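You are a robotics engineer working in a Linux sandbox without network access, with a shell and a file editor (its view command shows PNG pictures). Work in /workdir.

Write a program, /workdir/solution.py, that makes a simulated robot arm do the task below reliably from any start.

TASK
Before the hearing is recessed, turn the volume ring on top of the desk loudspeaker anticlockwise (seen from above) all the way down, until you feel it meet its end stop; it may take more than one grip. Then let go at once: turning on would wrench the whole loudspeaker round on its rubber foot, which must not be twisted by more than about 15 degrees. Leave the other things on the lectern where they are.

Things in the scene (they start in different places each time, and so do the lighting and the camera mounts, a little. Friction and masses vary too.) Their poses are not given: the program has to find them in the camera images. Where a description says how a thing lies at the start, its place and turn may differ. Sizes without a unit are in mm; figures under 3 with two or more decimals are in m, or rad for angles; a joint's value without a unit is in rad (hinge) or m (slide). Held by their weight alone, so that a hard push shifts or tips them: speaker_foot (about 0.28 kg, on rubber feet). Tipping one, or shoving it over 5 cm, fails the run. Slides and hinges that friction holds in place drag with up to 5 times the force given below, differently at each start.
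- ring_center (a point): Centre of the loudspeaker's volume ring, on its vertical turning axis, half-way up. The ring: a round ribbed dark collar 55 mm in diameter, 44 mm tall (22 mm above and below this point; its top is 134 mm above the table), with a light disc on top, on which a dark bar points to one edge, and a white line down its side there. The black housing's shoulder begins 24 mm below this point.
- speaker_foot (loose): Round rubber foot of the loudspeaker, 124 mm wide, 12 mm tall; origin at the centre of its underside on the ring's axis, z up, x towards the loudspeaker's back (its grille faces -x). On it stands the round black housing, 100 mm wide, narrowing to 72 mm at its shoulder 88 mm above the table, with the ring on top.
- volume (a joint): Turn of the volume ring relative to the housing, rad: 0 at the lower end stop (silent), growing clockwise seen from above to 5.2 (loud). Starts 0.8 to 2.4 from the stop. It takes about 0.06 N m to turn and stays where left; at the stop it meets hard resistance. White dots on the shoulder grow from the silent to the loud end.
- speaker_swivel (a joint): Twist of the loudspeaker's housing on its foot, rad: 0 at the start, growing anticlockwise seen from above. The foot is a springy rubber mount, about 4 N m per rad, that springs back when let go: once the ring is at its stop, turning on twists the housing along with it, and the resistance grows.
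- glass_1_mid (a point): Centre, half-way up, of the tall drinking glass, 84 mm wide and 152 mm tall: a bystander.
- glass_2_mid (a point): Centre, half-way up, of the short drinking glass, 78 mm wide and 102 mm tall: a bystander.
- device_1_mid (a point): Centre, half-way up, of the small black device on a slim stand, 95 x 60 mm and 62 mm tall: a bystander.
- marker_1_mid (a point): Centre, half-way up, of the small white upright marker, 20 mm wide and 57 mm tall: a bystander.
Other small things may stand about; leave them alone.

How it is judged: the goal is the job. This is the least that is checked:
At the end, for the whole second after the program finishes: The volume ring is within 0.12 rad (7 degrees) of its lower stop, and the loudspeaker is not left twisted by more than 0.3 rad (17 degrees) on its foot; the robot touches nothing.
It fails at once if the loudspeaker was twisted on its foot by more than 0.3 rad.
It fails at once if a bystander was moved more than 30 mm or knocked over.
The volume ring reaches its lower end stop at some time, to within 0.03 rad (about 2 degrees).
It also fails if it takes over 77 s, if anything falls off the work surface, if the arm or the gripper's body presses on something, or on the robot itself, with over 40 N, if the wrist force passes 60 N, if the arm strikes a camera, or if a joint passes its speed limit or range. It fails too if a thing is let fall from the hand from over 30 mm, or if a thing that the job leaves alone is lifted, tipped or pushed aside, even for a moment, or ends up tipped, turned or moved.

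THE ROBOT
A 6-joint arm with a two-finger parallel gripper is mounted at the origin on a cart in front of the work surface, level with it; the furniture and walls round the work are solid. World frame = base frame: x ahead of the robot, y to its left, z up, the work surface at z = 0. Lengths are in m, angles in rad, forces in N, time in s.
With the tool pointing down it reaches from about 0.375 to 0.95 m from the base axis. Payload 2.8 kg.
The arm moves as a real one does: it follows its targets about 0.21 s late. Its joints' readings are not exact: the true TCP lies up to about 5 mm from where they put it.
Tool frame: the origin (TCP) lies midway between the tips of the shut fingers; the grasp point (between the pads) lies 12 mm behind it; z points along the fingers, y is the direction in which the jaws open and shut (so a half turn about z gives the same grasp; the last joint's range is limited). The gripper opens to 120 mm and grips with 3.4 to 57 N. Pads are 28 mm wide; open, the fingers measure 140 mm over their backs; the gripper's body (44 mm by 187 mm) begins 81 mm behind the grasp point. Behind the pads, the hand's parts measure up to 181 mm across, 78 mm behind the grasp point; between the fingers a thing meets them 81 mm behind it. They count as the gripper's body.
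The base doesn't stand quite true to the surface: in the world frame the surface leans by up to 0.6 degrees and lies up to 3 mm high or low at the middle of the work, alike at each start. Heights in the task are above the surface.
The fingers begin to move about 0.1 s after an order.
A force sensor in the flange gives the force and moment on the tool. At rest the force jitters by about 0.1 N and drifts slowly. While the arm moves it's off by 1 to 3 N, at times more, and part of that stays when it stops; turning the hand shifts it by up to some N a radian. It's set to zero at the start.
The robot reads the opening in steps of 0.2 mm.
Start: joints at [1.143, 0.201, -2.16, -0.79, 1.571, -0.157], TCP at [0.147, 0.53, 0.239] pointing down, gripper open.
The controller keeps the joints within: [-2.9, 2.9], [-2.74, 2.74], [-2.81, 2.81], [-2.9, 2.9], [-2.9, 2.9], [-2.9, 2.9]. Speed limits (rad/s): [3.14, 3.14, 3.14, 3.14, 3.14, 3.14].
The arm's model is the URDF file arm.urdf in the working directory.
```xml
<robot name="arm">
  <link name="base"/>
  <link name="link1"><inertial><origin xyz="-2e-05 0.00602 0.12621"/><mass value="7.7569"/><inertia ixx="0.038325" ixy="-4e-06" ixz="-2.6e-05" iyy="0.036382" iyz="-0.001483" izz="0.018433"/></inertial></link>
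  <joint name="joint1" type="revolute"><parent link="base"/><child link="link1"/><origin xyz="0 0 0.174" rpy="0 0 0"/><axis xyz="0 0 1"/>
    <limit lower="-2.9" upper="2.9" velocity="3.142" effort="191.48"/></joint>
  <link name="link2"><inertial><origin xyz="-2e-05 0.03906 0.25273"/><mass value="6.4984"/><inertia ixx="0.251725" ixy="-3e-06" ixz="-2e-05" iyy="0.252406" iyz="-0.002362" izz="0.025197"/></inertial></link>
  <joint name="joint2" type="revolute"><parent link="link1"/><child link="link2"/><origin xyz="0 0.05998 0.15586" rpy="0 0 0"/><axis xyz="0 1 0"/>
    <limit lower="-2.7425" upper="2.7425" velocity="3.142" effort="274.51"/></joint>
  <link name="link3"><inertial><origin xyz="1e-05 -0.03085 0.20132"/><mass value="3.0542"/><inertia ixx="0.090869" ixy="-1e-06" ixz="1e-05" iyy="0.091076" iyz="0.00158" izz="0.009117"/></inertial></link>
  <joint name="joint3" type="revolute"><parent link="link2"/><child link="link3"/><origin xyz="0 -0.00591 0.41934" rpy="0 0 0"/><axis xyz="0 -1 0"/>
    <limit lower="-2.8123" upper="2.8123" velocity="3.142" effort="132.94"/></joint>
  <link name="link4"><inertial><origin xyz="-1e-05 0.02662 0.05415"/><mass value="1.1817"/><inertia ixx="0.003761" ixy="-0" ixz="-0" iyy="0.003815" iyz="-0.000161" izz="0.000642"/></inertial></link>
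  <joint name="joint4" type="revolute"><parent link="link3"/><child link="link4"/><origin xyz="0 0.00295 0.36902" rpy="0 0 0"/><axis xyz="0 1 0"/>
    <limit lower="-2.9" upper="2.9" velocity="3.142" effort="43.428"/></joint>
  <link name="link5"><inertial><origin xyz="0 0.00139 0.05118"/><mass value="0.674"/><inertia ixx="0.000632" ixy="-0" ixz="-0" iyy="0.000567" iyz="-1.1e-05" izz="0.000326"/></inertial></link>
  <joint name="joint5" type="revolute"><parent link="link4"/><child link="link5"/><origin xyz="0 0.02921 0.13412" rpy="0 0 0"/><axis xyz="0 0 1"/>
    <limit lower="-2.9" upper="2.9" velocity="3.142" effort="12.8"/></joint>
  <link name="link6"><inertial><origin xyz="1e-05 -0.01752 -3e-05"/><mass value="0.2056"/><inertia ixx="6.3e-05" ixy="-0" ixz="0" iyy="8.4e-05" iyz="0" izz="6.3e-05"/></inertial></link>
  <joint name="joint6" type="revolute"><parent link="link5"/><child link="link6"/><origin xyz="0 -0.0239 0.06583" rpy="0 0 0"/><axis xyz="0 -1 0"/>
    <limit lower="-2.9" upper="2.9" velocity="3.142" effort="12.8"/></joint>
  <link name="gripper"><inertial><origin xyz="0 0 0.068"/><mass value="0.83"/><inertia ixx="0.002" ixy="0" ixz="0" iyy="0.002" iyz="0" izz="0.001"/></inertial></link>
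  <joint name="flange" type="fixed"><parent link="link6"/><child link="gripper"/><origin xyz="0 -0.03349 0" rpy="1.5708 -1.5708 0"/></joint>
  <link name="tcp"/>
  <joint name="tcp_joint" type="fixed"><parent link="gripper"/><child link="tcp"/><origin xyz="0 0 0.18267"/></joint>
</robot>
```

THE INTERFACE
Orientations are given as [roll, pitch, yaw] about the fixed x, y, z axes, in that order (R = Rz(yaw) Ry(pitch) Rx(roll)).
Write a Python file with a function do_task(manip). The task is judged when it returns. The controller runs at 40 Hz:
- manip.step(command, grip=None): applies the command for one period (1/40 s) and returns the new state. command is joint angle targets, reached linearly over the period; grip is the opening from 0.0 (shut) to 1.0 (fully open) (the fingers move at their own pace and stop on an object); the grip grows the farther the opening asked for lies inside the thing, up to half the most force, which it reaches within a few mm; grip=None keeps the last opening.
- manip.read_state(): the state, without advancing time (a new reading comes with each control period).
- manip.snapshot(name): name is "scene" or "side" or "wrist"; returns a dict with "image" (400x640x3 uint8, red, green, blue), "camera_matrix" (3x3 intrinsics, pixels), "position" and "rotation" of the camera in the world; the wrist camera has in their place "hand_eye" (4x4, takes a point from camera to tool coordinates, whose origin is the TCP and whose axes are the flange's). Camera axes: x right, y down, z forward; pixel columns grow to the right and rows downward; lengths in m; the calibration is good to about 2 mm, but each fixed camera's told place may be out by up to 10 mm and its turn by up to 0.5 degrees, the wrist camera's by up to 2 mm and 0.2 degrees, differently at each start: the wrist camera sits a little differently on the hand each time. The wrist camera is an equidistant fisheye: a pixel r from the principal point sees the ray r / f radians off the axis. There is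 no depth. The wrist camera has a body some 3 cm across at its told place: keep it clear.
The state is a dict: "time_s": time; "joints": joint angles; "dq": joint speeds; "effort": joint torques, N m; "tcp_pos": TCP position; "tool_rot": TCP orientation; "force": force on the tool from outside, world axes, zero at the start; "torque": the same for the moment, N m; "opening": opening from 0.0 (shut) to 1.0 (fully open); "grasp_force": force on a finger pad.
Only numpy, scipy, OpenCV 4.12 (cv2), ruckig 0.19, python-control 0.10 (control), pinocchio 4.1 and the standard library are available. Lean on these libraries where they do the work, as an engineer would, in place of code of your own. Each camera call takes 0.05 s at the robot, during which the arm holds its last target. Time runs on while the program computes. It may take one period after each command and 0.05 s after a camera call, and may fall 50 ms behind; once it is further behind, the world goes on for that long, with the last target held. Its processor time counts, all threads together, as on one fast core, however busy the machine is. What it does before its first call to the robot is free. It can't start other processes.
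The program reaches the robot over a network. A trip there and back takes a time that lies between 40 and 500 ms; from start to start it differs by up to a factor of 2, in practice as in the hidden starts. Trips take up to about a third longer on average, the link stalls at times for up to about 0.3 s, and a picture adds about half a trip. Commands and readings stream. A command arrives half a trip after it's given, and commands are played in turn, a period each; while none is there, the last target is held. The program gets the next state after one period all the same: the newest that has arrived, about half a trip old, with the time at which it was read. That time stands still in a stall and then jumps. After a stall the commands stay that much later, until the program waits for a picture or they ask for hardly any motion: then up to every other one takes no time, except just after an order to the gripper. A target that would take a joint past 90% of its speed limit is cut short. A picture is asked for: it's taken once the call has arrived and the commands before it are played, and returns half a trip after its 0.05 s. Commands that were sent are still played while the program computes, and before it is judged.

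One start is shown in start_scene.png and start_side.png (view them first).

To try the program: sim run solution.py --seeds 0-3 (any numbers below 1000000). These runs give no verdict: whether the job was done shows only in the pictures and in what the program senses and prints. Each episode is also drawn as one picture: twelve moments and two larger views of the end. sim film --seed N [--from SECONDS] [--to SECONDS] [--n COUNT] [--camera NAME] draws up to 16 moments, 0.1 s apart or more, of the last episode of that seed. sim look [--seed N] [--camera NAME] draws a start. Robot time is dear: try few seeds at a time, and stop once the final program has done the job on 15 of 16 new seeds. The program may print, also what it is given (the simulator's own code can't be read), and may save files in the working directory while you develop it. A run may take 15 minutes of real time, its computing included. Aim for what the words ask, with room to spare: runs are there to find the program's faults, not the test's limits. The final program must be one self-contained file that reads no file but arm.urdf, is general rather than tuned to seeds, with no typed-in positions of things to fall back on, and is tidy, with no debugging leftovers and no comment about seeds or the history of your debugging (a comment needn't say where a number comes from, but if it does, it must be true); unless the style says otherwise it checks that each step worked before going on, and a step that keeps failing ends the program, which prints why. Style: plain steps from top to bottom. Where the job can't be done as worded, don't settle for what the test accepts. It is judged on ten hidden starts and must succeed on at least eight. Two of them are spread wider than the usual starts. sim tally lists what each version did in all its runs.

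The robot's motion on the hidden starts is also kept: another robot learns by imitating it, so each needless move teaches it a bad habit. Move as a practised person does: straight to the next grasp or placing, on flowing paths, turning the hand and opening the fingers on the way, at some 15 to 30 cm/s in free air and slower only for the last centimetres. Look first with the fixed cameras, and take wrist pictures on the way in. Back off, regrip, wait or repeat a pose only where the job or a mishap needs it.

View /workdir/start_scene.png

View /workdir/start_side.png

```bash
cd /workdir; ls -la; cat arm.urdf | head -50; sim --help; sim run --help; sim look --help; nproc
```

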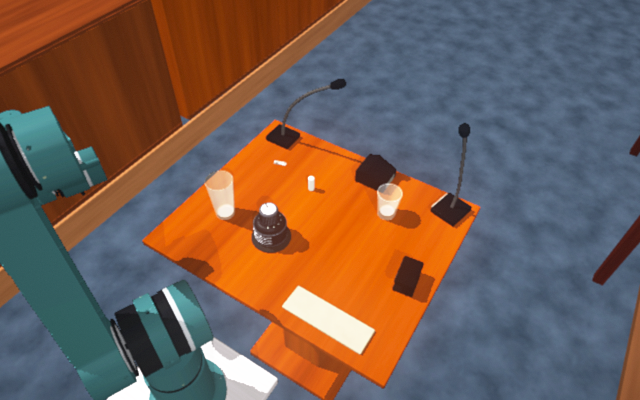

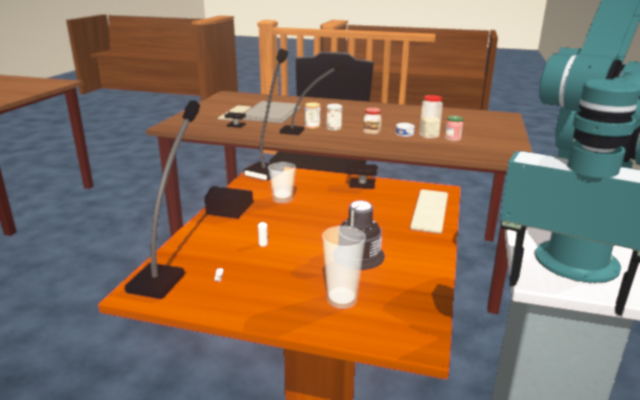

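```text
total 612
drwxr-xr-x  3 agent agent   4096 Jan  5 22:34 .
drwxr-xr-x 23 root  root    4096 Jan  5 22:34 ..
-rw-r--r--  1 agent agent   3051 Jan  1  1970 arm.urdf
drwxr-xr-x  2 agent agent   4096 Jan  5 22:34 pics
-rw-r--r--  1 agent agent 344707 Jan  1  1970 start_scene.png
-rw-r--r--  1 agent agent 261486 Jan  1  1970 start_side.png
<robot name="arm">
  <link name="base"/>
  <link name="link1"><inertial><origin xyz="-2e-05 0.00602 0.12621"/><mass value="7.7569"/><inertia ixx="0.038325" ixy="-4e-06" ixz="-2.6e-05" iyy="0.036382" iyz="-0.001483" izz="0.018433"/></inertial></link>
  <joint name="joint1" type="revolute"><parent link="base"/><child link="link1"/><origin xyz="0 0 0.174" rpy="0 0 0"/><axis xyz="0 0 1"/>
    <limit lower="-2.9" upper="2.9" velocity="3.142" effort="191.48"/></joint>
  <link name="link2"><inertial><origin xyz="-2e-05 0.03906 0.25273"/><mass value="6.4984"/><inertia ixx="0.251725" ixy="-3e-06" ixz="-2e-05" iyy="0.252406" iyz="-0.002362" izz="0.025197"/></inertial></link>
  <joint name="joint2" type="revolute"><parent link="link1"/><child link="link2"/><origin xyz="0 0.05998 0.15586" rpy="0 0 0"/><axis xyz="0 1 0"/>
    <limit lower="-2.7425" upper="2.7425" velocity="3.142" effort="274.51"/></joint>
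  <link name="link3"><inertial><origin xyz="1e-05 -0.03085 0.20132"/><mass value="3.0542"/><inertia ixx="0.090869" ixy="-1e-06" ixz="1e-05" iyy="0.091076" iyz="0.00158" izz="0.009117"/></inertial></link>
  <joint name="joint3" type="revolute"><parent link="link2"/><child link="link3"/><origin xyz="0 -0.00591 0.41934" rpy="0 0 0"/><axis xyz="0 -1 0"/>
    <limit lower="-2.8123" upper="2.8123" velocity="3.142" effort="132.94"/></joint>
  <link name="link4"><inertial><origin xyz="-1e-05 0.02662 0.05415"/><mass value="1.1817"/><inertia ixx="0.003761" ixy="-0" ixz="-0" iyy="0.003815" iyz="-0.000161" izz="0.000642"/></inertial></link>
  <joint name="joint4" type="revolute"><parent link="link3"/><child link="link4"/><origin xyz="0 0.00295 0.36902" rpy="0 0 0"/><axis xyz="0 1 0"/>
    <limit lower="-2.9" upper="2.9" velocity="3.142" effort="43.428"/></joint>
  <link name="link5"><inertial><origin xyz="0 0.00139 0.05118"/><mass value="0.674"/><inertia ixx="0.000632" ixy="-0" ixz="-0" iyy="0.000567" iyz="-1.1e-05" izz="0.000326"/></inertial></link>
  <joint name="joint5" type="revolute"><parent link="link4"/><child link="link5"/><origin xyz="0 0.02921 0.13412" rpy="0 0 0"/><axis xyz="0 0 1"/>
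    <limit lower="-2.9" upper="2.9" velocity="3.142" effort="12.8"/></joint>
  <link name="link6"><inertial><origin xyz="1e-05 -0.01752 -3e-05"/><mass value="0.2056"/><inertia ixx="6.3e-05" ixy="-0" ixz="0" iyy="8.4e-05" iyz="0" izz="6.3e-05"/></inertial></link>
  <joint name="joint6" type="revolute"><parent link="link5"/><child link="link6"/><origin xyz="0 -0.0239 0.06583" rpy="0 0 0"/><axis xyz="0 -1 0"/>
    <limit lower="-2.9" upper="2.9" velocity="3.142" effort="12.8"/></joint>
  <link name="gripper"><inertial><origin xyz="0 0 0.068"/><mass value="0.83"/><inertia ixx="0.002" ixy="0" ixz="0" iyy="0.002" iyz="0" izz="0.001"/></inertial></link>
  <joint name="flange" type="fixed"><parent link="link6"/><child link="gripper"/><origin xyz="0 -0.03349 0" rpy="1.5708 -1.5708 0"/></joint>
  <link name="tcp"/>
  <joint name="tcp_joint" type="fixed"><parent link="gripper"/><child link="tcp"/><origin xyz="0 0 0.18267"/></joint>
</robot>usage: sim [-h] {run,look,film,tally} ...

positional arguments:
  {run,look,film,tally}

options:
  -h, --help            show this help message and exit
usage: sim run [-h] [--seeds SEEDS] [--film] program

positional arguments:
  program

options:
  -h, --help     show this help message and exit
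  --seeds SEEDS
  --film
usage: sim look [-h] [--seed SEED] [--camera CAMERA]

options:
  -h, --help       show this help message and exit
  --seed SEED
  --camera CAMERA
4
```

```bash
cd /workdir; for s in 0 1 2; do sim look --seed $s; done; sim look --seed 1 --camera wrist; ls -la pics; sim film --help
```

```text
picture: /workdir/pics/look_1.png
picture: /workdir/pics/look_2.png
picture: /workdir/pics/look_3.png
picture: /workdir/pics/look_4.png
total 1376
drwxr-xr-x 2 agent agent   4096 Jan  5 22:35 .
drwxr-xr-x 3 agent agent   4096 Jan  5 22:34 ..
-rw-r--r-- 1 agent agent 338875 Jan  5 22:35 look_1.png
-rw-r--r-- 1 agent agent 339243 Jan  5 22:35 look_2.png
-rw-r--r-- 1 agent agent 338295 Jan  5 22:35 look_3.png
-rw-r--r-- 1 agent agent 380902 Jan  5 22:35 look_4.png
usage: sim film [-h] [--seed SEED] [--from START] [--to STOP] [--n N]
                [--camera CAMERA]

options:
  -h, --help       show this help message and exit
  --seed SEED
  --from START
  --to STOP
  --n N
  --camera CAMERA
```

View /workdir/pics/look_2.png

View /workdir/pics/look_4.png

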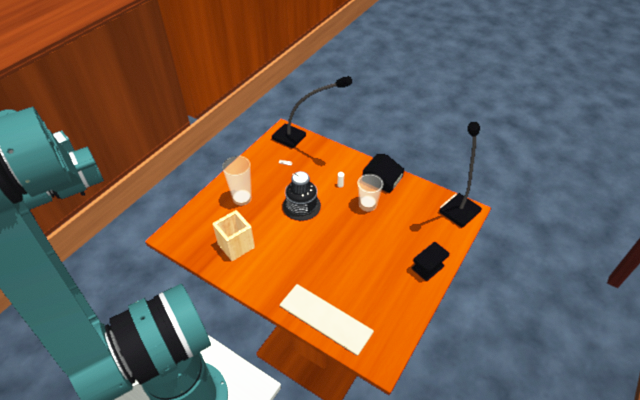

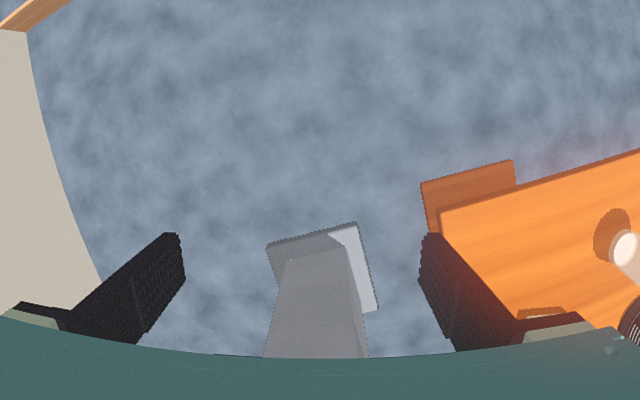

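```bash
cd /workdir; mkdir -p dev; cat > dev/probe.py <<'E'
import numpy as np, pickle, time
def do_task(manip):
    np.set_printoptions(precision=4, suppress=True)
    s=manip.read_state(); print(s)
    d={}
    for n in ("scene","side","wrist"):
        d[n]=manip.snapshot(n)
        print(n,{k:v for k,v in d[n].items() if k!="image"}, manip.read_state()["time_s"])
    d["state"]=s
    for i in range(10):
        t=manip.step(s["joints"]); print(t["time_s"],t["force"],t["torque"],t["joints"])
    pickle.dump(d,open("/workdir/dev/probe_%d.pkl"%int(time.time()*1000),"wb"))
E
sim run dev/probe.py --seeds 0-1
for s in $(seq 2 25); do for c in scene side; do p=$(sim look --seed $s --camera $c | cut -d' ' -f2); cp $p dev/${c}_$s.png; done; done
python3 -c "
import cv2,numpy as np
im=[cv2.imread(f'dev/scene_{s}.png')[60:400,120:520] for s in range(2,26)]
cv2.imwrite('dev/m.png',np.vstack([np.hstack(im[i*5:i*5+5]) for i in range(4)]))
im=[cv2.imread(f'dev/side_{s}.png')[60:400,90:490] for s in range(2,26)]
cv2.imwrite('dev/m2.png',np.vstack([np.hstack(im[i*5:i*5+5]) for i in range(4)]))
"; ls dev
```

View /workdir/dev/m.png

View /workdir/dev/m2.png

```text
seed 0: ran (2.33 s)
  peaks (forces smoothed over 0.04 s; joint_speed as a share of its limit): {'wrist_N': 0.14, 'joint_speed': 0.0}
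  printed:
    {'time_s': 0.0, 'joints': array([ 1.1425,  0.2056, -2.1607, -0.7856,  1.5707, -0.1574]), 'dq': array([ 0.0009, -0.0001, -0.0016,  0.0006,  0.0004,  0.0002]), 'effort': array([ -0.0021, -23.3348,  23.5992,  -3.8593,   0.0034,   0.0019]), 'tcp_pos': array([0.1464, 0.5284, 0.2348]), 'tool_rot': array([-3.1401,  0.0098,  1.3   ]), 'force': array([0., 0., 0.]), 'torque': array([-0.    , -0.0004,  0.0003]), 'grasp_force': 0.0, 'opening': 1.0002081945369754}
    scene {'camera_matrix': array([[480.3104,   0.    , 320.9004],
           [  0.    , 480.3104, 201.1651],
           [  0.    ,   0.    ,   1.    ]]), 'position': array([-0.1869, -0.5114,  1.1646]), 'rotation': array([-2.4207,  0.0265, -1.0143])} 0.1583
    side {'camera_matrix': array([[521.5792,   0.    , 320.7962],
           [  0.    , 521.5792, 195.7544],
           [  0.    ,   0.    ,   1.    ]]), 'position': array([0.2935, 1.1956, 0.6175]), 'rotation': array([-1.9787,  0.0139, -2.8878])} 0.4
    wrist {'camera_matrix': array([[361.9273,   0.    , 326.489 ],
           [  0.    , 361.9273, 200.4145],
           [  0.    ,   0.    ,   1.    ]]), 'hand_eye': array([[ 0.0003, -0.9652, -0.2614,  0.0734],
           [ 1.    ,  0.0005, -0.0005,  0.0137],
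           [ 0.0006, -0.2614,  0.9652, -0.1621],
           [ 0.    ,  0.    ,  0.    ,  1.    ]])} 0.6417
    0.65 [-0.2509 -0.2758  0.1068] [-0.0114  0.0043  0.007 ] [ 1.1426  0.2056 -2.1607 -0.7857  1.5708 -0.1574]
    0.675 [-0.3071 -0.2124  0.1801] [-0.0104  0.0137  0.0021] [ 1.1426  0.2056 -2.1607 -0.7857  1.5708 -0.1574]
    0.7 [-0.5066 -0.3466  0.0405] [-0.0079  0.0095  0.0034] [ 1.1426  0.2056 -2.1607 -0.7857  1.5708 -0.1574]
    0.7167 [-0.2375 -0.1968  0.058 ] [-0.0039  0.0104  0.0046] [ 1.1426  0.2056 -2.1607 -0.7857  1.5708 -0.1574]
    0.7167 [-0.2375 -0.1968  0.058 ] [-0.0039  0.0104  0.0046] [ 1.1426  0.2056 -2.1607 -0.7857  1.5708 -0.1574]
    0.7667 [-0.4208 -0.3571 -0.0555] [-0.005   0.008   0.0007] [ 1.1426  0.2056 -2.1607 -0.7857  1.5708 -0.1574]
    0.7917 [-0.1373 -0.0733 -0.0994] [-0.0042  0.0106  0.0073] [ 1.1426  0.2056 -2.1607 -0.7857  1.5708 -0.1574]
    0.8417 [-0.1649 -0.3378 -0.1758] [-0.0108  0.017  -0.0018] [ 1.1426  0.2056 -2.1607 -0.7857  1.5708 -0.1574]
    0.85 [-0.2321 -0.334   0.0714] [-0.0098  0.0076 -0.0006] [ 1.1426  0.2056 -2.1607 -0.7857  1.5708 -0.1574]
    0.875 [-0.1303 -0.0038  0.0974] [-0.0104  0.0097  0.0009] [ 1.1426  0.2056 -2.1607 -0.7857  1.5708 -0.1574]
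seed 1: ran (2.17 s)
  peaks (forces smoothed over 0.04 s; joint_speed as a share of its limit): {'wrist_N': 0.14, 'joint_speed': 0.0}
  printed:
    {'time_s': 0.0, 'joints': array([ 1.1425,  0.2056, -2.1607, -0.7856,  1.5707, -0.1574]), 'dq': array([ 0.0004,  0.0003, -0.0015,  0.0009,  0.0019,  0.0009]), 'effort': array([ -0.0009, -23.3419,  23.6019,  -3.8585,   0.0094,   0.0048]), 'tcp_pos': array([0.1464, 0.5284, 0.2348]), 'tool_rot': array([-3.1401,  0.0098,  1.3   ]), 'force': array([0., 0., 0.]), 'torque': array([0.005 , 0.0033, 0.0019]), 'grasp_force': 0.0, 'opening': 1.0002081945369754}
    scene {'camera_matrix': array([[480.3104,   0.    , 320.9004],
           [  0.    , 480.3104, 201.1651],
           [  0.    ,   0.    ,   1.    ]]), 'position': array([-0.169 , -0.4919,  1.1635]), 'rotation': array([-2.4084,  0.0048, -0.9947])} 0.1333
    side {'camera_matrix': array([[521.5792,   0.    , 320.7962],
           [  0.    , 521.5792, 195.7544],
           [  0.    ,   0.    ,   1.    ]]), 'position': array([0.3111, 1.2001, 0.6412]), 'rotation': array([-1.9964,  0.0087, -2.9063])} 0.325
    wrist {'camera_matrix': array([[361.9273,   0.    , 326.489 ],
           [  0.    , 361.9273, 200.4145],
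           [  0.    ,   0.    ,   1.    ]]), 'hand_eye': array([[ 0.0003, -0.9652, -0.2614,  0.0734],
           [ 1.    ,  0.0005, -0.0005,  0.0137],
           [ 0.0006, -0.2614,  0.9652, -0.1621],
           [ 0.    ,  0.    ,  0.    ,  1.    ]])} 0.525
    0.55 [-0.1445  0.2036  0.4914] [0.0017 0.006  0.0011] [ 1.1426  0.2056 -2.1607 -0.7857  1.5708 -0.1574]
    0.575 [-0.0295  0.052   0.3197] [ 0.0067  0.0003 -0.0017] [ 1.1426  0.2056 -2.1607 -0.7857  1.5708 -0.1574]
    0.6 [-0.1045  0.0102  0.1252] [0.0078 0.0039 0.0043] [ 1.1426  0.2056 -2.1607 -0.7857  1.5708 -0.1574]
    0.625 [ 0.1995  0.3508 -0.1877] [ 0.0055 -0.0007 -0.0019] [ 1.1426  0.2056 -2.1607 -0.7857  1.5708 -0.1574]
    0.65 [-0.0195  0.2317  0.0188] [0.0011 0.0004 0.    ] [ 1.1426  0.2056 -2.1607 -0.7857  1.5708 -0.1574]
    0.6667 [-0.2857  0.2754  0.0344] [ 0.0053 -0.0033  0.0022] [ 1.1426  0.2056 -2.1607 -0.7857  1.5708 -0.1574]
    0.7 [-0.0421  0.4458  0.0005] [ 0.0013  0.007  -0.0008] [ 1.1426  0.2056 -2.1607 -0.7857  1.5708 -0.1574]
    0.7167 [-0.1552  0.0557  0.0864] [ 0.0057 -0.001  -0.0028] [ 1.1426  0.2056 -2.1607 -0.7857  1.5708 -0.1574]
    0.7417 [-0.0941 -0.0913  0.2145] [0.0026 0.0059 0.0044] [ 1.1426  0.2056 -2.1607 -0.7857  1.5708 -0.1574]
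    0.775 [-0.1728  0.1757 -0.3441] [0.008  0.0119 0.0067] [ 1.1426  0.2056 -2.1607 -0.7857  1.5708 -0.1574]
seed 0 drawn, picture: /workdir/pics/film_2_0.png
seed 1 drawn, picture: /workdir/pics/film_2_1.png
2 run
m.png
m2.png
probe.py
probe_1799188595210.pkl
probe_1799188595241.pkl
scene_10.png
scene_11.png
scene_12.png
scene_13.png
scene_14.png
scene_15.png
scene_16.png
scene_17.png
scene_18.png
scene_19.png
scene_2.png
scene_20.png
scene_21.png
scene_22.png
scene_23.png
scene_24.png
scene_25.png
scene_3.png
scene_4.png
scene_5.png
scene_6.png
scene_7.png
scene_8.png
scene_9.png
side_10.png
side_11.png
side_12.png
side_13.png
side_14.png
side_15.png
side_16.png
side_17.png
side_18.png
side_19.png
side_2.png
side_20.png
side_21.png
side_22.png
side_23.png
side_24.png
side_25.png
side_3.png
side_4.png
side_5.png
side_6.png
side_7.png
side_8.png
side_9.png
```

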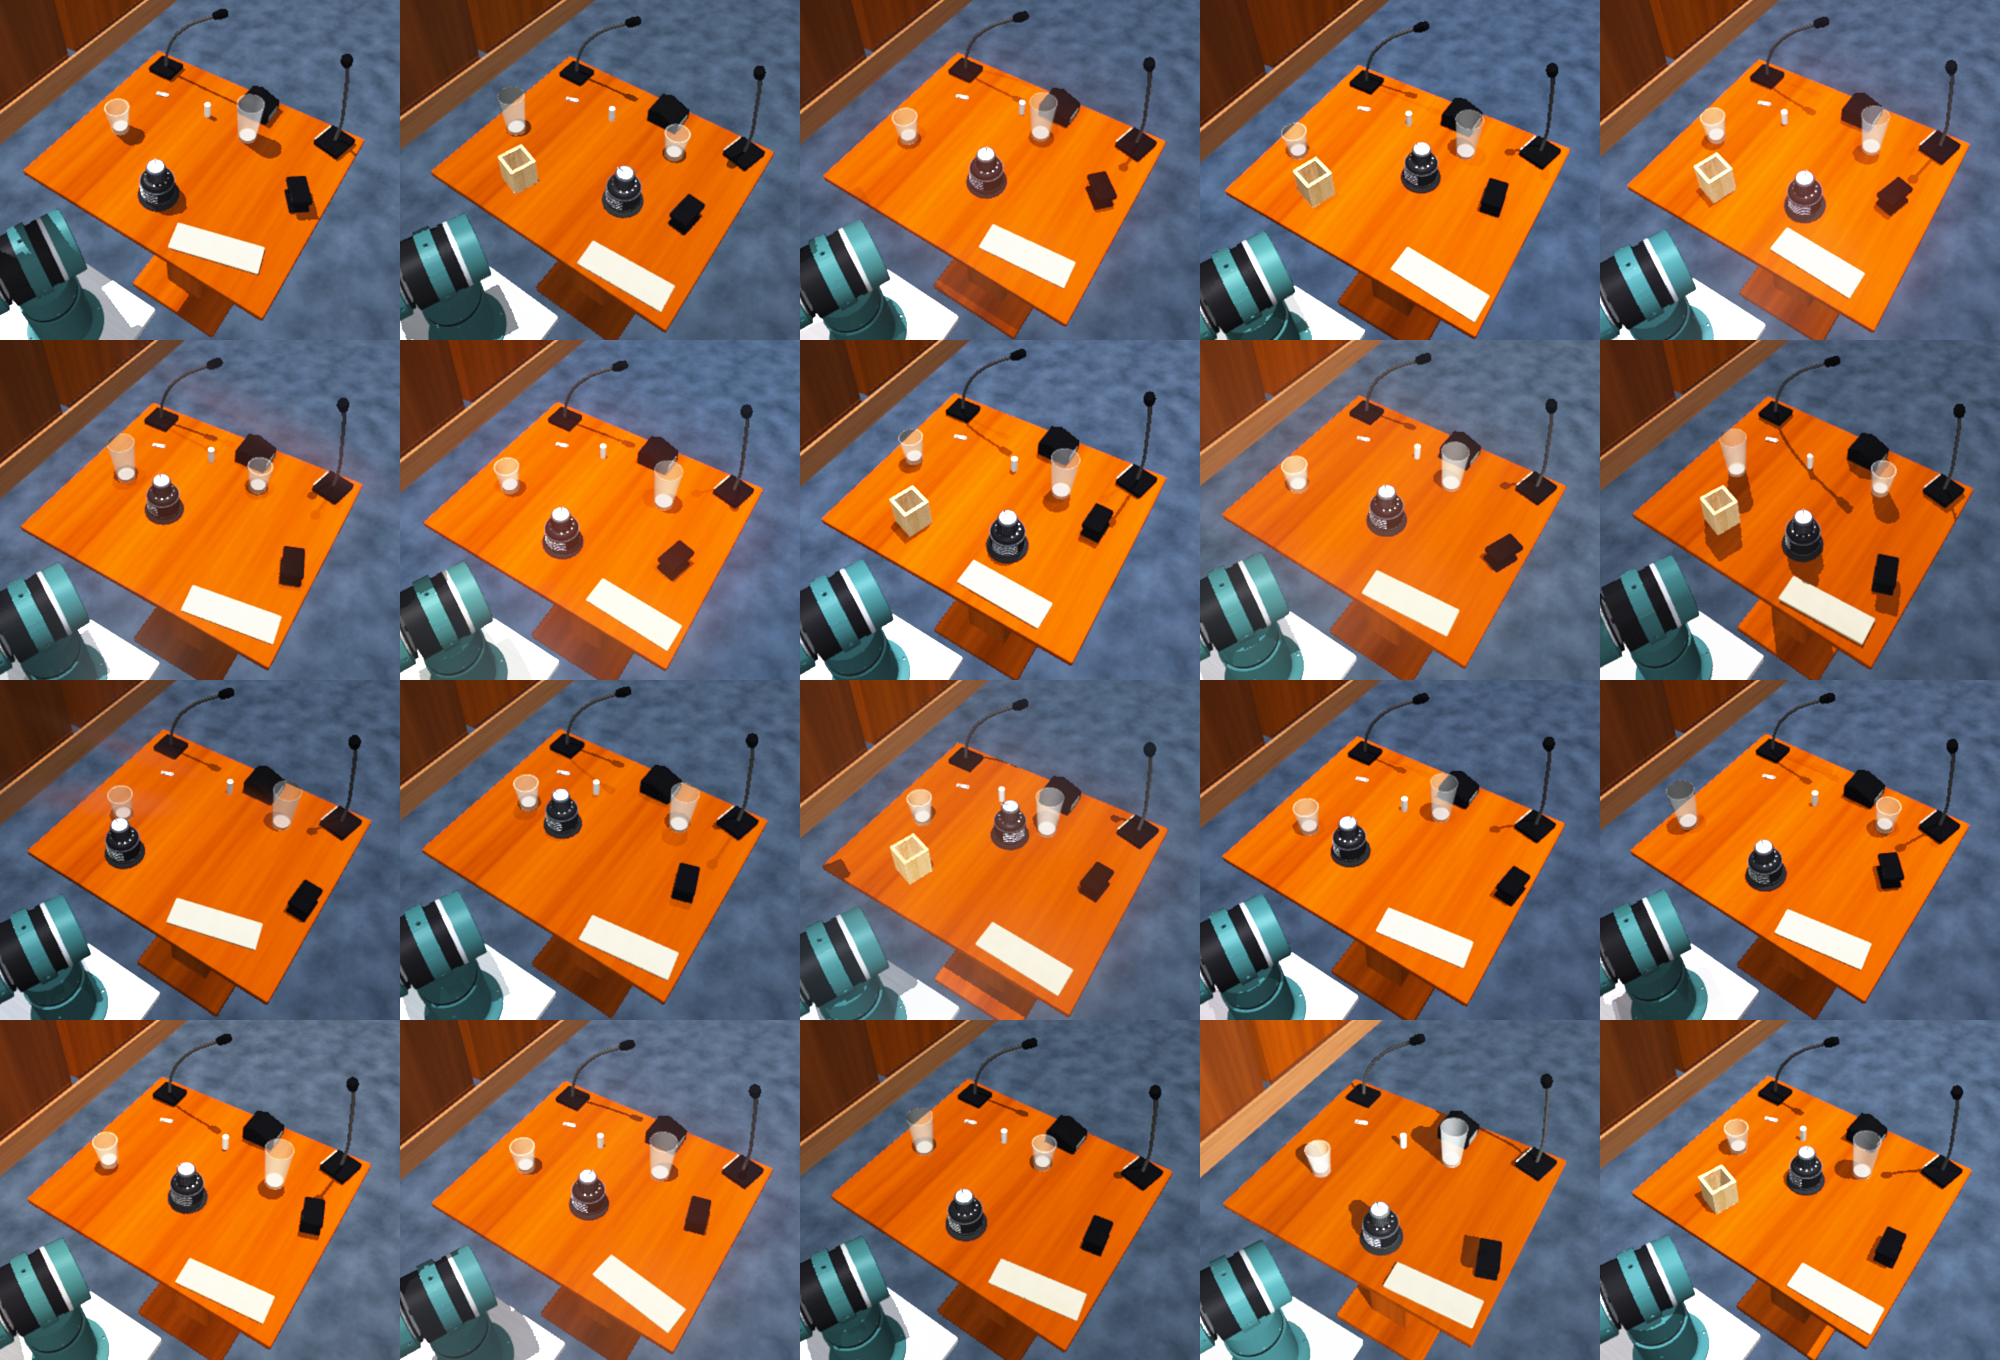

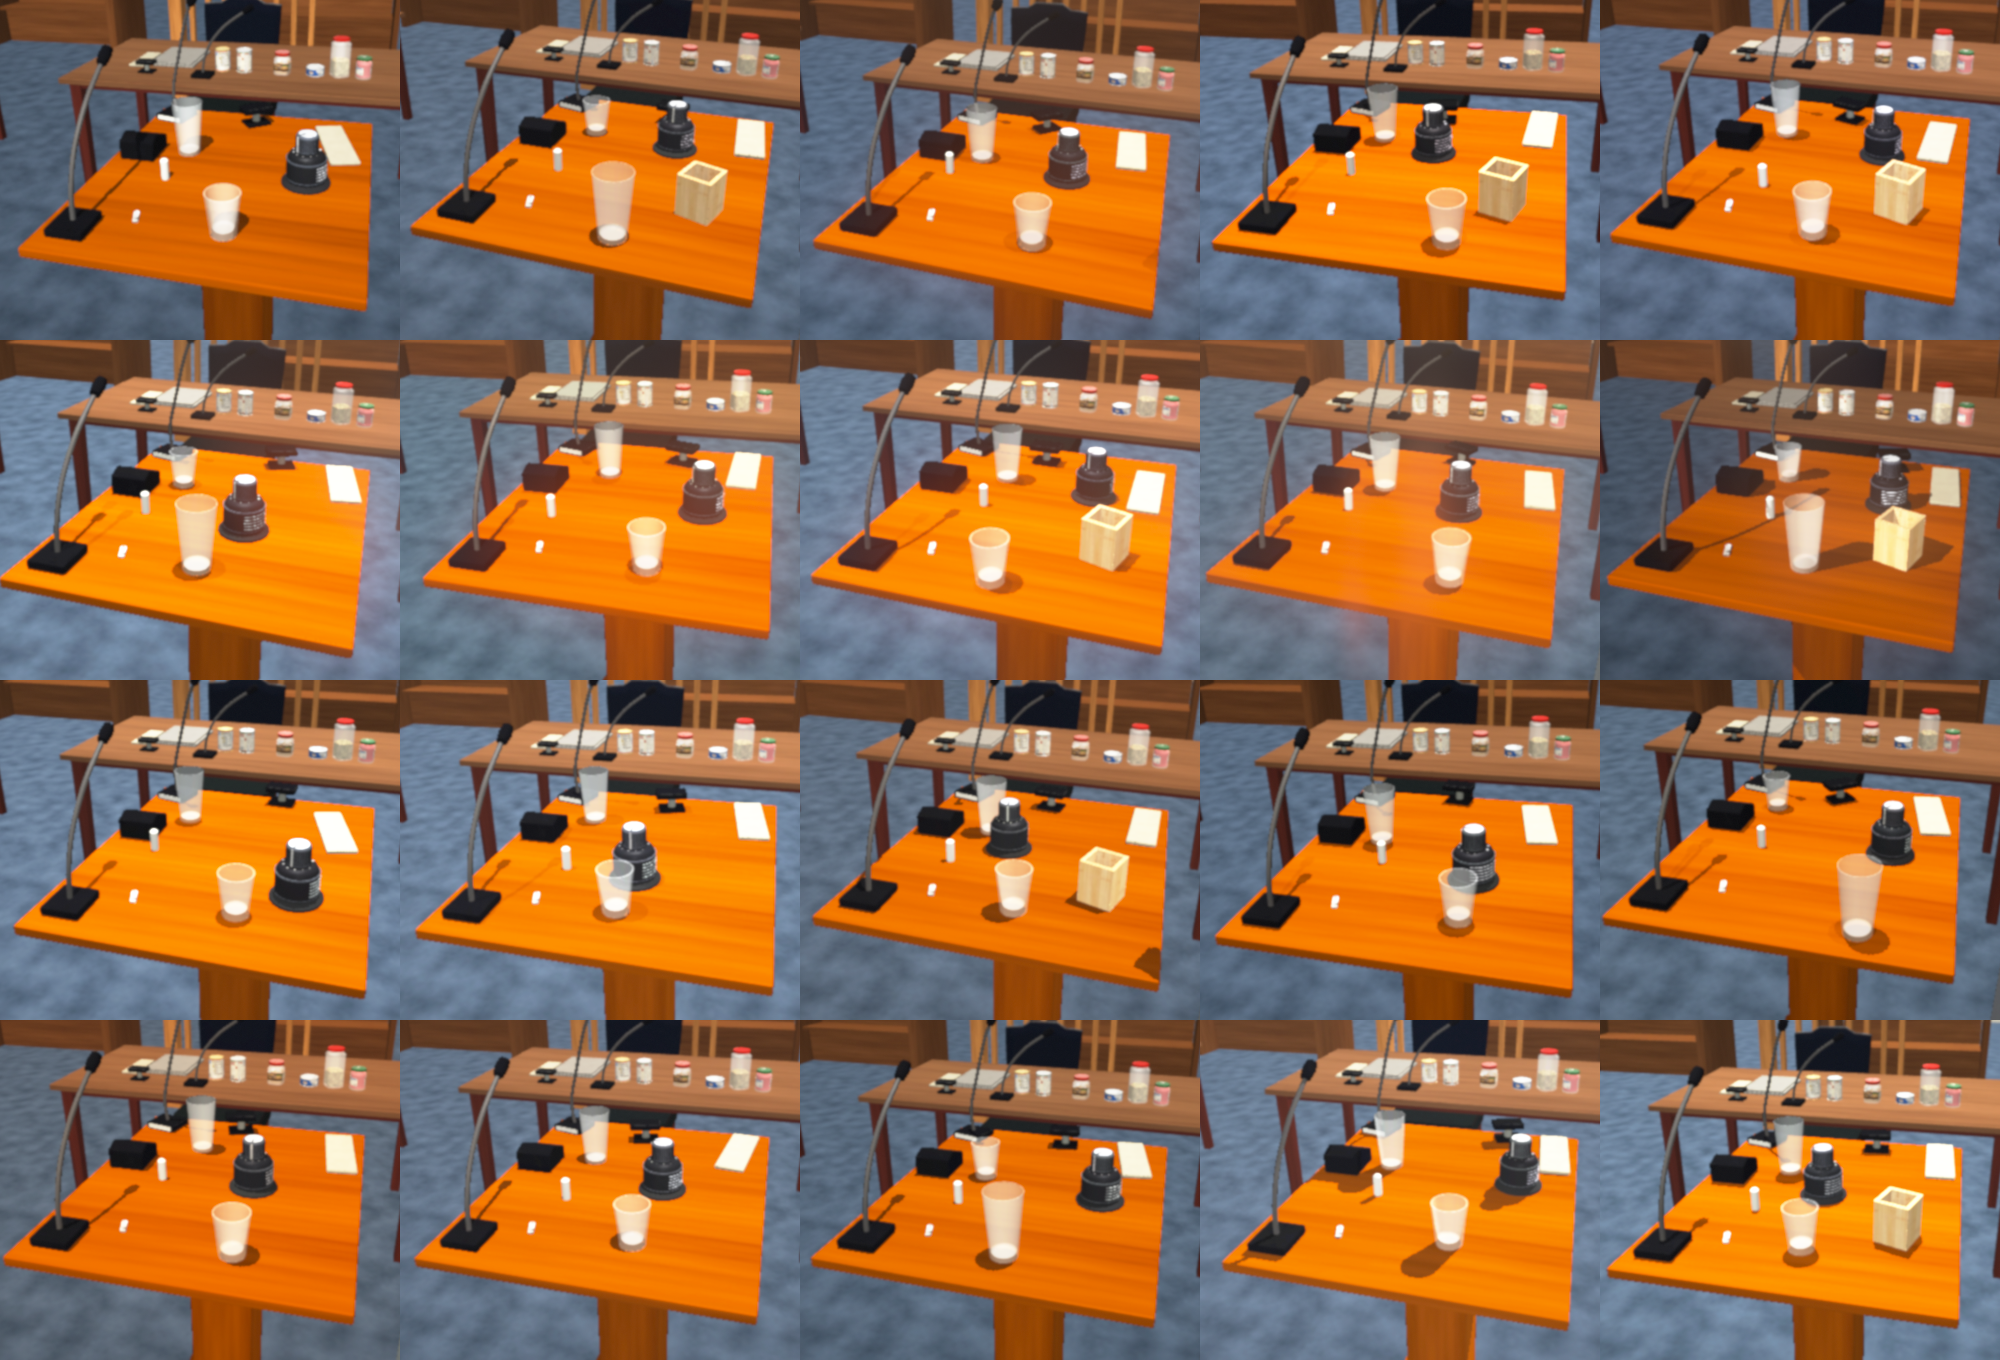

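```bash
cd /workdir; cat > dev/base.py <<'E'
import cv2
import numpy as np
import pinocchio as pin
from scipy.spatial.transform import Rotation
DT=1/40
RING_TOP=0.134
MODEL = pin.buildModelFromUrdf("arm.urdf")
DATA = MODEL.createData()
TCP = MODEL.getFrameId("tcp")
def tool_pose(q):
    pin.framesForwardKinematics(MODEL, DATA, np.asarray(q))
    return DATA.oMf[TCP].homogeneous.copy()
def solve_joints(position, yaw, q):
    goal = pin.SE3(pin.rpy.rpyToMatrix(np.pi, 0.0, yaw), np.asarray(position, float))
    q = np.array(q, float)
    for _ in range(60):
        pin.framesForwardKinematics(MODEL, DATA, q)
        error = pin.log6(DATA.oMf[TCP].actInv(goal)).vector
        if np.linalg.norm(error) < 1e-6:
            return q
        change = np.linalg.solve(pin.computeFrameJacobian(MODEL, DATA, q, TCP), error)
        q += change * min(1.0, 0.3 / np.abs(change).max())
    raise RuntimeError
def circle(radius, height, count):
    a = np.linspace(0, 2*np.pi, count, endpoint=False)
    return np.column_stack([radius*np.cos(a), radius*np.sin(a), np.full(count, height)])
def find_speaker(shot):
    rot = Rotation.from_euler("xyz", shot["rotation"]).as_matrix()
    P = (shot["camera_matrix"] @ rot.T).astype(np.float32)
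    image = cv2.GaussianBlur(shot["image"], (0, 0), 1.0).astype(np.float32)/255
    white, bright = image.min(axis=2), image.max(axis=2)
    disc = np.vstack([circle(0.008, RING_TOP, 4), circle(0.017, RING_TOP, 8)])
    body = np.vstack([circle(0.025, 0.06, 6), circle(0.042, 0.04, 10), circle(0.052, 0.01, 12)])
    around = circle(0.08,0.0,12)
    def sample(ch, places, pts):
        h = ((places - shot["position"]) @ P.T).astype(np.float32)[:, None] + (pts @ P.T).astype(np.float32)
        return cv2.remap(ch, h[...,0]/h[...,2], h[...,1]/h[...,2], cv2.INTER_LINEAR, borderValue=0.5)
    def best(xs, ys):
        places = np.stack(np.meshgrid(xs, ys, [0.0]), -1).reshape(-1, 3)
        score = sample(white, places, disc).mean(1) - sample(bright, places, body).mean(1)
        return places, score
    p,s = best(np.arange(0.25,1.0,0.008), np.arange(-0.6,0.6,0.008))
    c=p[s.argmax()]; second=s[np.linalg.norm(p-c,axis=1)>0.06].max()
    f=np.arange(-0.01,0.0101,0.001)
    p,s=best(c[0]+f,c[1]+f)
    return p[s.argmax()][:2], s.max(), second
E
cat > dev/t1.py <<'E'
import sys,pickle,glob,time; sys.path.insert(0,'dev')
from base import *
d=pickle.load(open(sorted(glob.glob('dev/probe_*.pkl'))[0],'rb'))
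for s in range(2,26):
    sh=dict(d['scene']); sh['image']=cv2.imread(f'dev/scene_{s}.png')[...,::-1].copy()
    t=time.time(); print(s,find_speaker(sh),time.time()-t)
E
python3 dev/t1.py
cat dev/base.py > dev/p2.py; cat >> dev/p2.py <<'E'
import pickle,time
def do_task(manip):
    np.set_printoptions(precision=4, suppress=True)
    sh=manip.snapshot("scene"); xy,s,s2=find_speaker(sh); print(xy,s,s2)
    q=manip.read_state()["joints"]; out=[]
    yaw=np.arctan2(xy[1],xy[0])-0.4
    d=np.array([np.cos(yaw),np.sin(yaw)])
    for p,T in (([*(xy-0.07*d),0.22],3.0),([*xy,0.19],1.0),([*xy,0.15],0.8)):
        g=solve_joints(p,yaw,q); n=int(T/DT)
        for i in range(1,n+1):
            u=i/n; manip.step(q+(g-q)*(u**3*(10-15*u+6*u*u)),0.7)
        q=g
        for i in range(16): manip.step(q)
        w=manip.snapshot("wrist"); st=manip.read_state(); out.append((w,st)); print(p,st["tcp_pos"],st["tool_rot"],st["joints"]-q,st["force"],st["torque"])
    pickle.dump((sh,out),open("/workdir/dev/p2_%d.pkl"%int(xy[0]*1000),"wb"))
E
sim run dev/p2.py --seeds 0-1; ls dev/p2*
```

```text
2 (array([0.46 , 0.073]), np.float32(0.7791111), np.float32(0.14122224)) 0.0352015495300293
3 (array([ 0.545, -0.099]), np.float32(0.72408116), np.float32(0.25956082)) 0.028667926788330078
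4 (array([0.543, 0.029]), np.float32(0.6034434), np.float32(0.072016746)) 0.028005123138427734
5 (array([ 0.615, -0.048]), np.float32(0.7593722), np.float32(0.20695299)) 0.031629323959350586
6 (array([ 0.5  , -0.062]), np.float32(0.5412468), np.float32(0.110011816)) 0.03192496299743652
7 (array([0.547, 0.117]), np.float32(0.64950734), np.float32(0.25867522)) 0.03665304183959961
8 (array([0.445, 0.046]), np.float32(0.54706657), np.float32(0.15113151)) 0.032651662826538086
9 (array([ 0.506, -0.069]), np.float32(0.7516999), np.float32(0.25385702)) 0.034757137298583984
10 (array([0.551, 0.031]), np.float32(0.5516428), np.float32(0.10919529)) 0.0343470573425293
11 (array([ 0.501, -0.057]), np.float32(0.79767174), np.float32(0.23558955)) 0.03115224838256836
12 (array([0.469, 0.209]), np.float32(0.796559), np.float32(0.19155753)) 0.03001570701599121
13 (array([0.631, 0.181]), np.float32(0.765608), np.float32(0.22643447)) 0.02850508689880371
14 (array([0.673, 0.029]), np.float32(0.5533395), np.float32(0.14258891)) 0.030152559280395508
15 (array([0.518, 0.145]), np.float32(0.77136576), np.float32(0.15557158)) 0.029337644577026367
16 (array([0.472, 0.054]), np.float32(0.7763904), np.float32(0.25071335)) 0.02805042266845703
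17 (array([0.559, 0.038]), np.float32(0.77024007), np.float32(0.30638593)) 0.02986431121826172
18 (array([0.539, 0.019]), np.float32(0.59310675), np.float32(0.14216524)) 0.028693437576293945
19 (array([0.445, 0.034]), np.float32(0.75946915), np.float32(0.21983412)) 0.028853178024291992
20 (array([ 0.432, -0.028]), np.float32(0.66318935), np.float32(0.14688337)) 0.028383493423461914
21 (array([0.645, 0.026]), np.float32(0.74593794), np.float32(0.26438338)) 0.028275728225708008
22 (array([ 0.546, -0.045]), np.float32(0.5504272), np.float32(0.19122958)) 0.028467893600463867
23 (array([0.664, 0.136]), np.float32(0.6476289), np.float32(0.1822738)) 0.02838420867919922
24 (array([ 0.534, -0.057]), np.float32(0.78772616), np.float32(0.31015968)) 0.028106212615966797
25 (array([ 0.474, -0.026]), np.float32(0.77435607), np.float32(0.21233572)) 0.029168128967285156
seed 0: ran (8.28 s)
  peaks (forces smoothed over 0.04 s; joint_speed as a share of its limit): {'wrist_N': 0.83, 'joint_speed': 0.3}
  printed:
    [ 0.524 -0.148] 0.6144341 0.065025866
    [np.float64(0.4693624319985851), np.float64(-0.10424230167283968), 0.22] [ 0.4694 -0.104   0.22  ] [ 3.1416  0.     -0.6748] [ 0.0005  0.      0.0002  0.0002  0.     -0.0001] [ 3.6482 -9.3224 -0.6694] [-0.3108 -0.1161 -0.0962]
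    [np.float64(0.5240000000000002), np.float64(-0.1479999999999996), 0.19] [ 0.5239 -0.1479  0.1902] [-3.1415 -0.0002 -0.6752] [ 0.0002 -0.0006 -0.0003  0.0001  0.      0.0001] [ 3.5571 -9.3907  0.2092] [-0.3248 -0.1079 -0.0957]
    [np.float64(0.5240000000000002), np.float64(-0.1479999999999996), 0.15] [ 0.5242 -0.1481  0.1503] [-3.1415 -0.0005 -0.6752] [ 0.     -0.0004  0.0002  0.0001  0.      0.    ] [ 3.6061 -8.9126  0.1309] [-0.3112 -0.1116 -0.0916]
seed 1: ran (8.04 s)
  peaks (forces smoothed over 0.04 s; joint_speed as a share of its limit): {'wrist_N': 0.67, 'joint_speed': 0.21}
  printed:
    [0.655 0.124] 0.7430608 0.24030556
    [np.float64(0.5865804592338152), np.float64(0.1387907552661908), 0.22] [0.5865 0.139  0.22  ] [ 3.1416  0.0001 -0.2125] [ 0.0004 -0.     -0.      0.0001 -0.     -0.    ] [-5.3967  1.5383 -0.3221] [ 0.0142  0.045  -0.0207]
    [np.float64(0.6550000000000004), np.float64(0.12400000000000067), 0.19] [0.6548 0.1241 0.1902] [-3.1415 -0.0002 -0.2128] [ 0.0002 -0.0006 -0.0004 -0.      0.      0.0001] [-6.215   1.2043  0.4647] [ 0.0055  0.0348 -0.0254]
    [np.float64(0.6550000000000004), np.float64(0.12400000000000067), 0.15] [0.6552 0.124  0.1503] [-3.1415 -0.0005 -0.2129] [ 0.     -0.0004  0.0003  0.0001  0.      0.    ] [-5.7152  0.8401  0.376 ] [ 0.0041  0.0328 -0.0232]
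seed 0 drawn, picture: /workdir/pics/film_4_0.png
seed 1 drawn, picture: /workdir/pics/film_4_1.png
2 run
dev/p2.py
dev/p2_524.pkl
dev/p2_655.pkl
```

```bash
cd /workdir; python3 -c "
import pickle,cv2,numpy as np
r=[np.hstack([w['image'][...,::-1] for w,s in pickle.load(open(f'dev/p2_{k}.pkl','rb'))[1]]) for k in (524,655)]
cv2.imwrite('dev/m.png',np.vstack(r))"
```

View /workdir/dev/m.png

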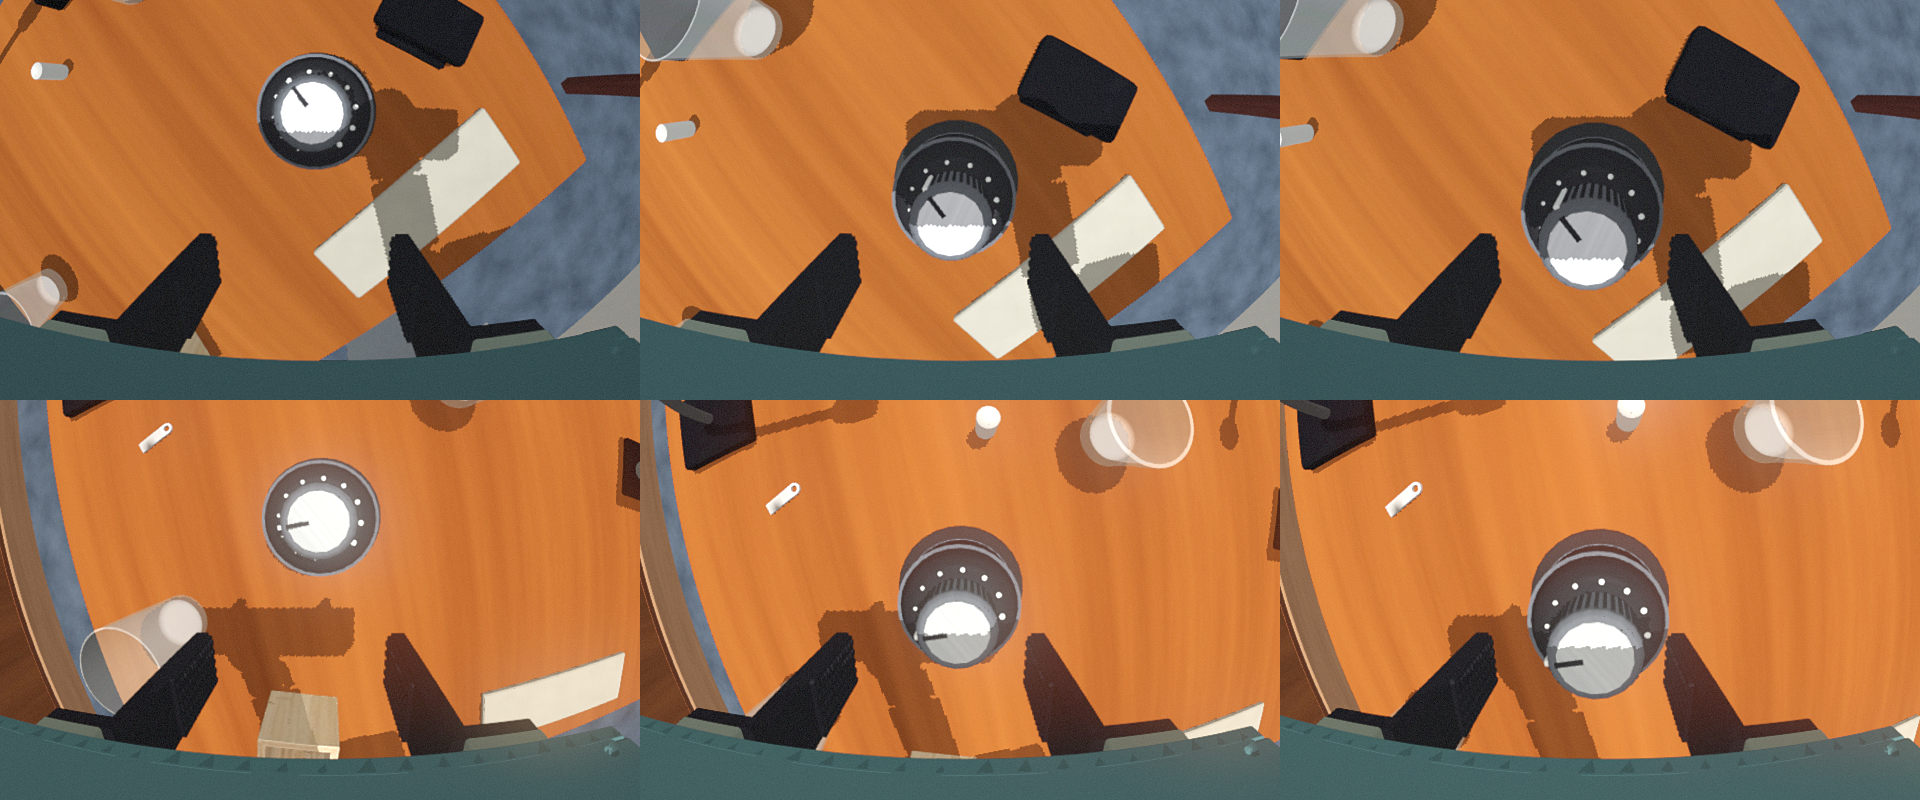

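```bash
cd /workdir; cat > dev/t2.py <<'E'
import sys,pickle,glob,time; sys.path.insert(0,'dev')
from base import *
np.set_printoptions(precision=4, suppress=True)
def proj(w,T,pts):
    c=(pts-T[:3,3])@T[:3,:3]; r=np.hypot(c[...,0],c[...,1]); k=np.arctan2(r,c[...,2])/r
    K=w['camera_matrix']; return (K[0,0]*k*c[...,0]+K[0,2]).astype('f4'),(K[1,1]*k*c[...,1]+K[1,2]).astype('f4')
def polar(w,T,c,z,rs,an):
    pts=np.stack(np.broadcast_arrays(c[0]+np.outer(np.cos(an),rs),c[1]+np.outer(np.sin(an),rs),z),-1)
    return cv2.remap(w['image'].min(2).astype('f4'),*proj(w,T,pts),cv2.INTER_LINEAR)
rows=[]
for k in (524,655):
    sh,out=pickle.load(open(f'dev/p2_{k}.pkl','rb')); xy=find_speaker(sh)[0]; row=[]
    for w,s in out:
        T=tool_pose(s['joints'])@w['hand_eye']
        c=xy.copy(); an=np.linspace(0,2*np.pi,120,endpoint=False)
        for it in range(4):
            rs=np.arange(0.005 if it<1 else 0.018,0.04 if it<1 else 0.026,0.0001)
            P=np.log(polar(w,T,c,0.134,rs,an)+10); g=P[:,8:]-P[:,:-8]; r=rs[4:-4][g.argmin(1)]
            pts=np.c_[r*np.cos(an),r*np.sin(an)]; m=np.ones(len(r),bool)
            for j in range(6):
                sol=np.linalg.lstsq(np.c_[2*pts[m],np.ones(m.sum())],(pts[m]**2).sum(1),rcond=None)[0]; R=np.sqrt(sol[2]+sol[:2]@sol[:2])
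                e=np.abs(np.linalg.norm(pts-sol[:2],axis=1)-R); m=e<max(2*np.median(e),0.0005)
            c=c+sol[:2]
        print(k,xy,c,R,m.mean(),T[:3,3])
        g=np.linspace(-0.06,0.06,600)
        pts=np.stack(np.broadcast_arrays(c[0]+g[None,:],c[1]-g[:,None],0.088),-1)
        row.append(cv2.remap(w['image'][...,::-1].copy(),*proj(w,T,pts),cv2.INTER_CUBIC))
    rows.append(np.hstack(row))
cv2.imwrite('dev/m.png',np.vstack(rows))
E
python3 dev/t2.py
```

View /workdir/dev/m.png

```text
524 [ 0.524 -0.148] [ 0.526  -0.1521] 0.022319591822953826 0.975 [ 0.5182 -0.1606  0.3821]
524 [ 0.524 -0.148] [ 0.5193 -0.1473] 0.02322688845718205 0.725 [ 0.5726 -0.2044  0.3523]
524 [ 0.524 -0.148] [ 0.5194 -0.1474] 0.02308720412973726 0.725 [ 0.5728 -0.2046  0.3125]
655 [0.655 0.124] [0.6506 0.1214] 0.02221626981507666 0.8333333333333334 [0.6553 0.1102 0.3821]
655 [0.655 0.124] [0.6577 0.1201] 0.02192263824275206 1.0 [0.7236 0.0952 0.3524]
655 [0.655 0.124] [0.6566 0.1164] 0.021898686275226512 0.8916666666666667 [0.7239 0.0952 0.3125]
```

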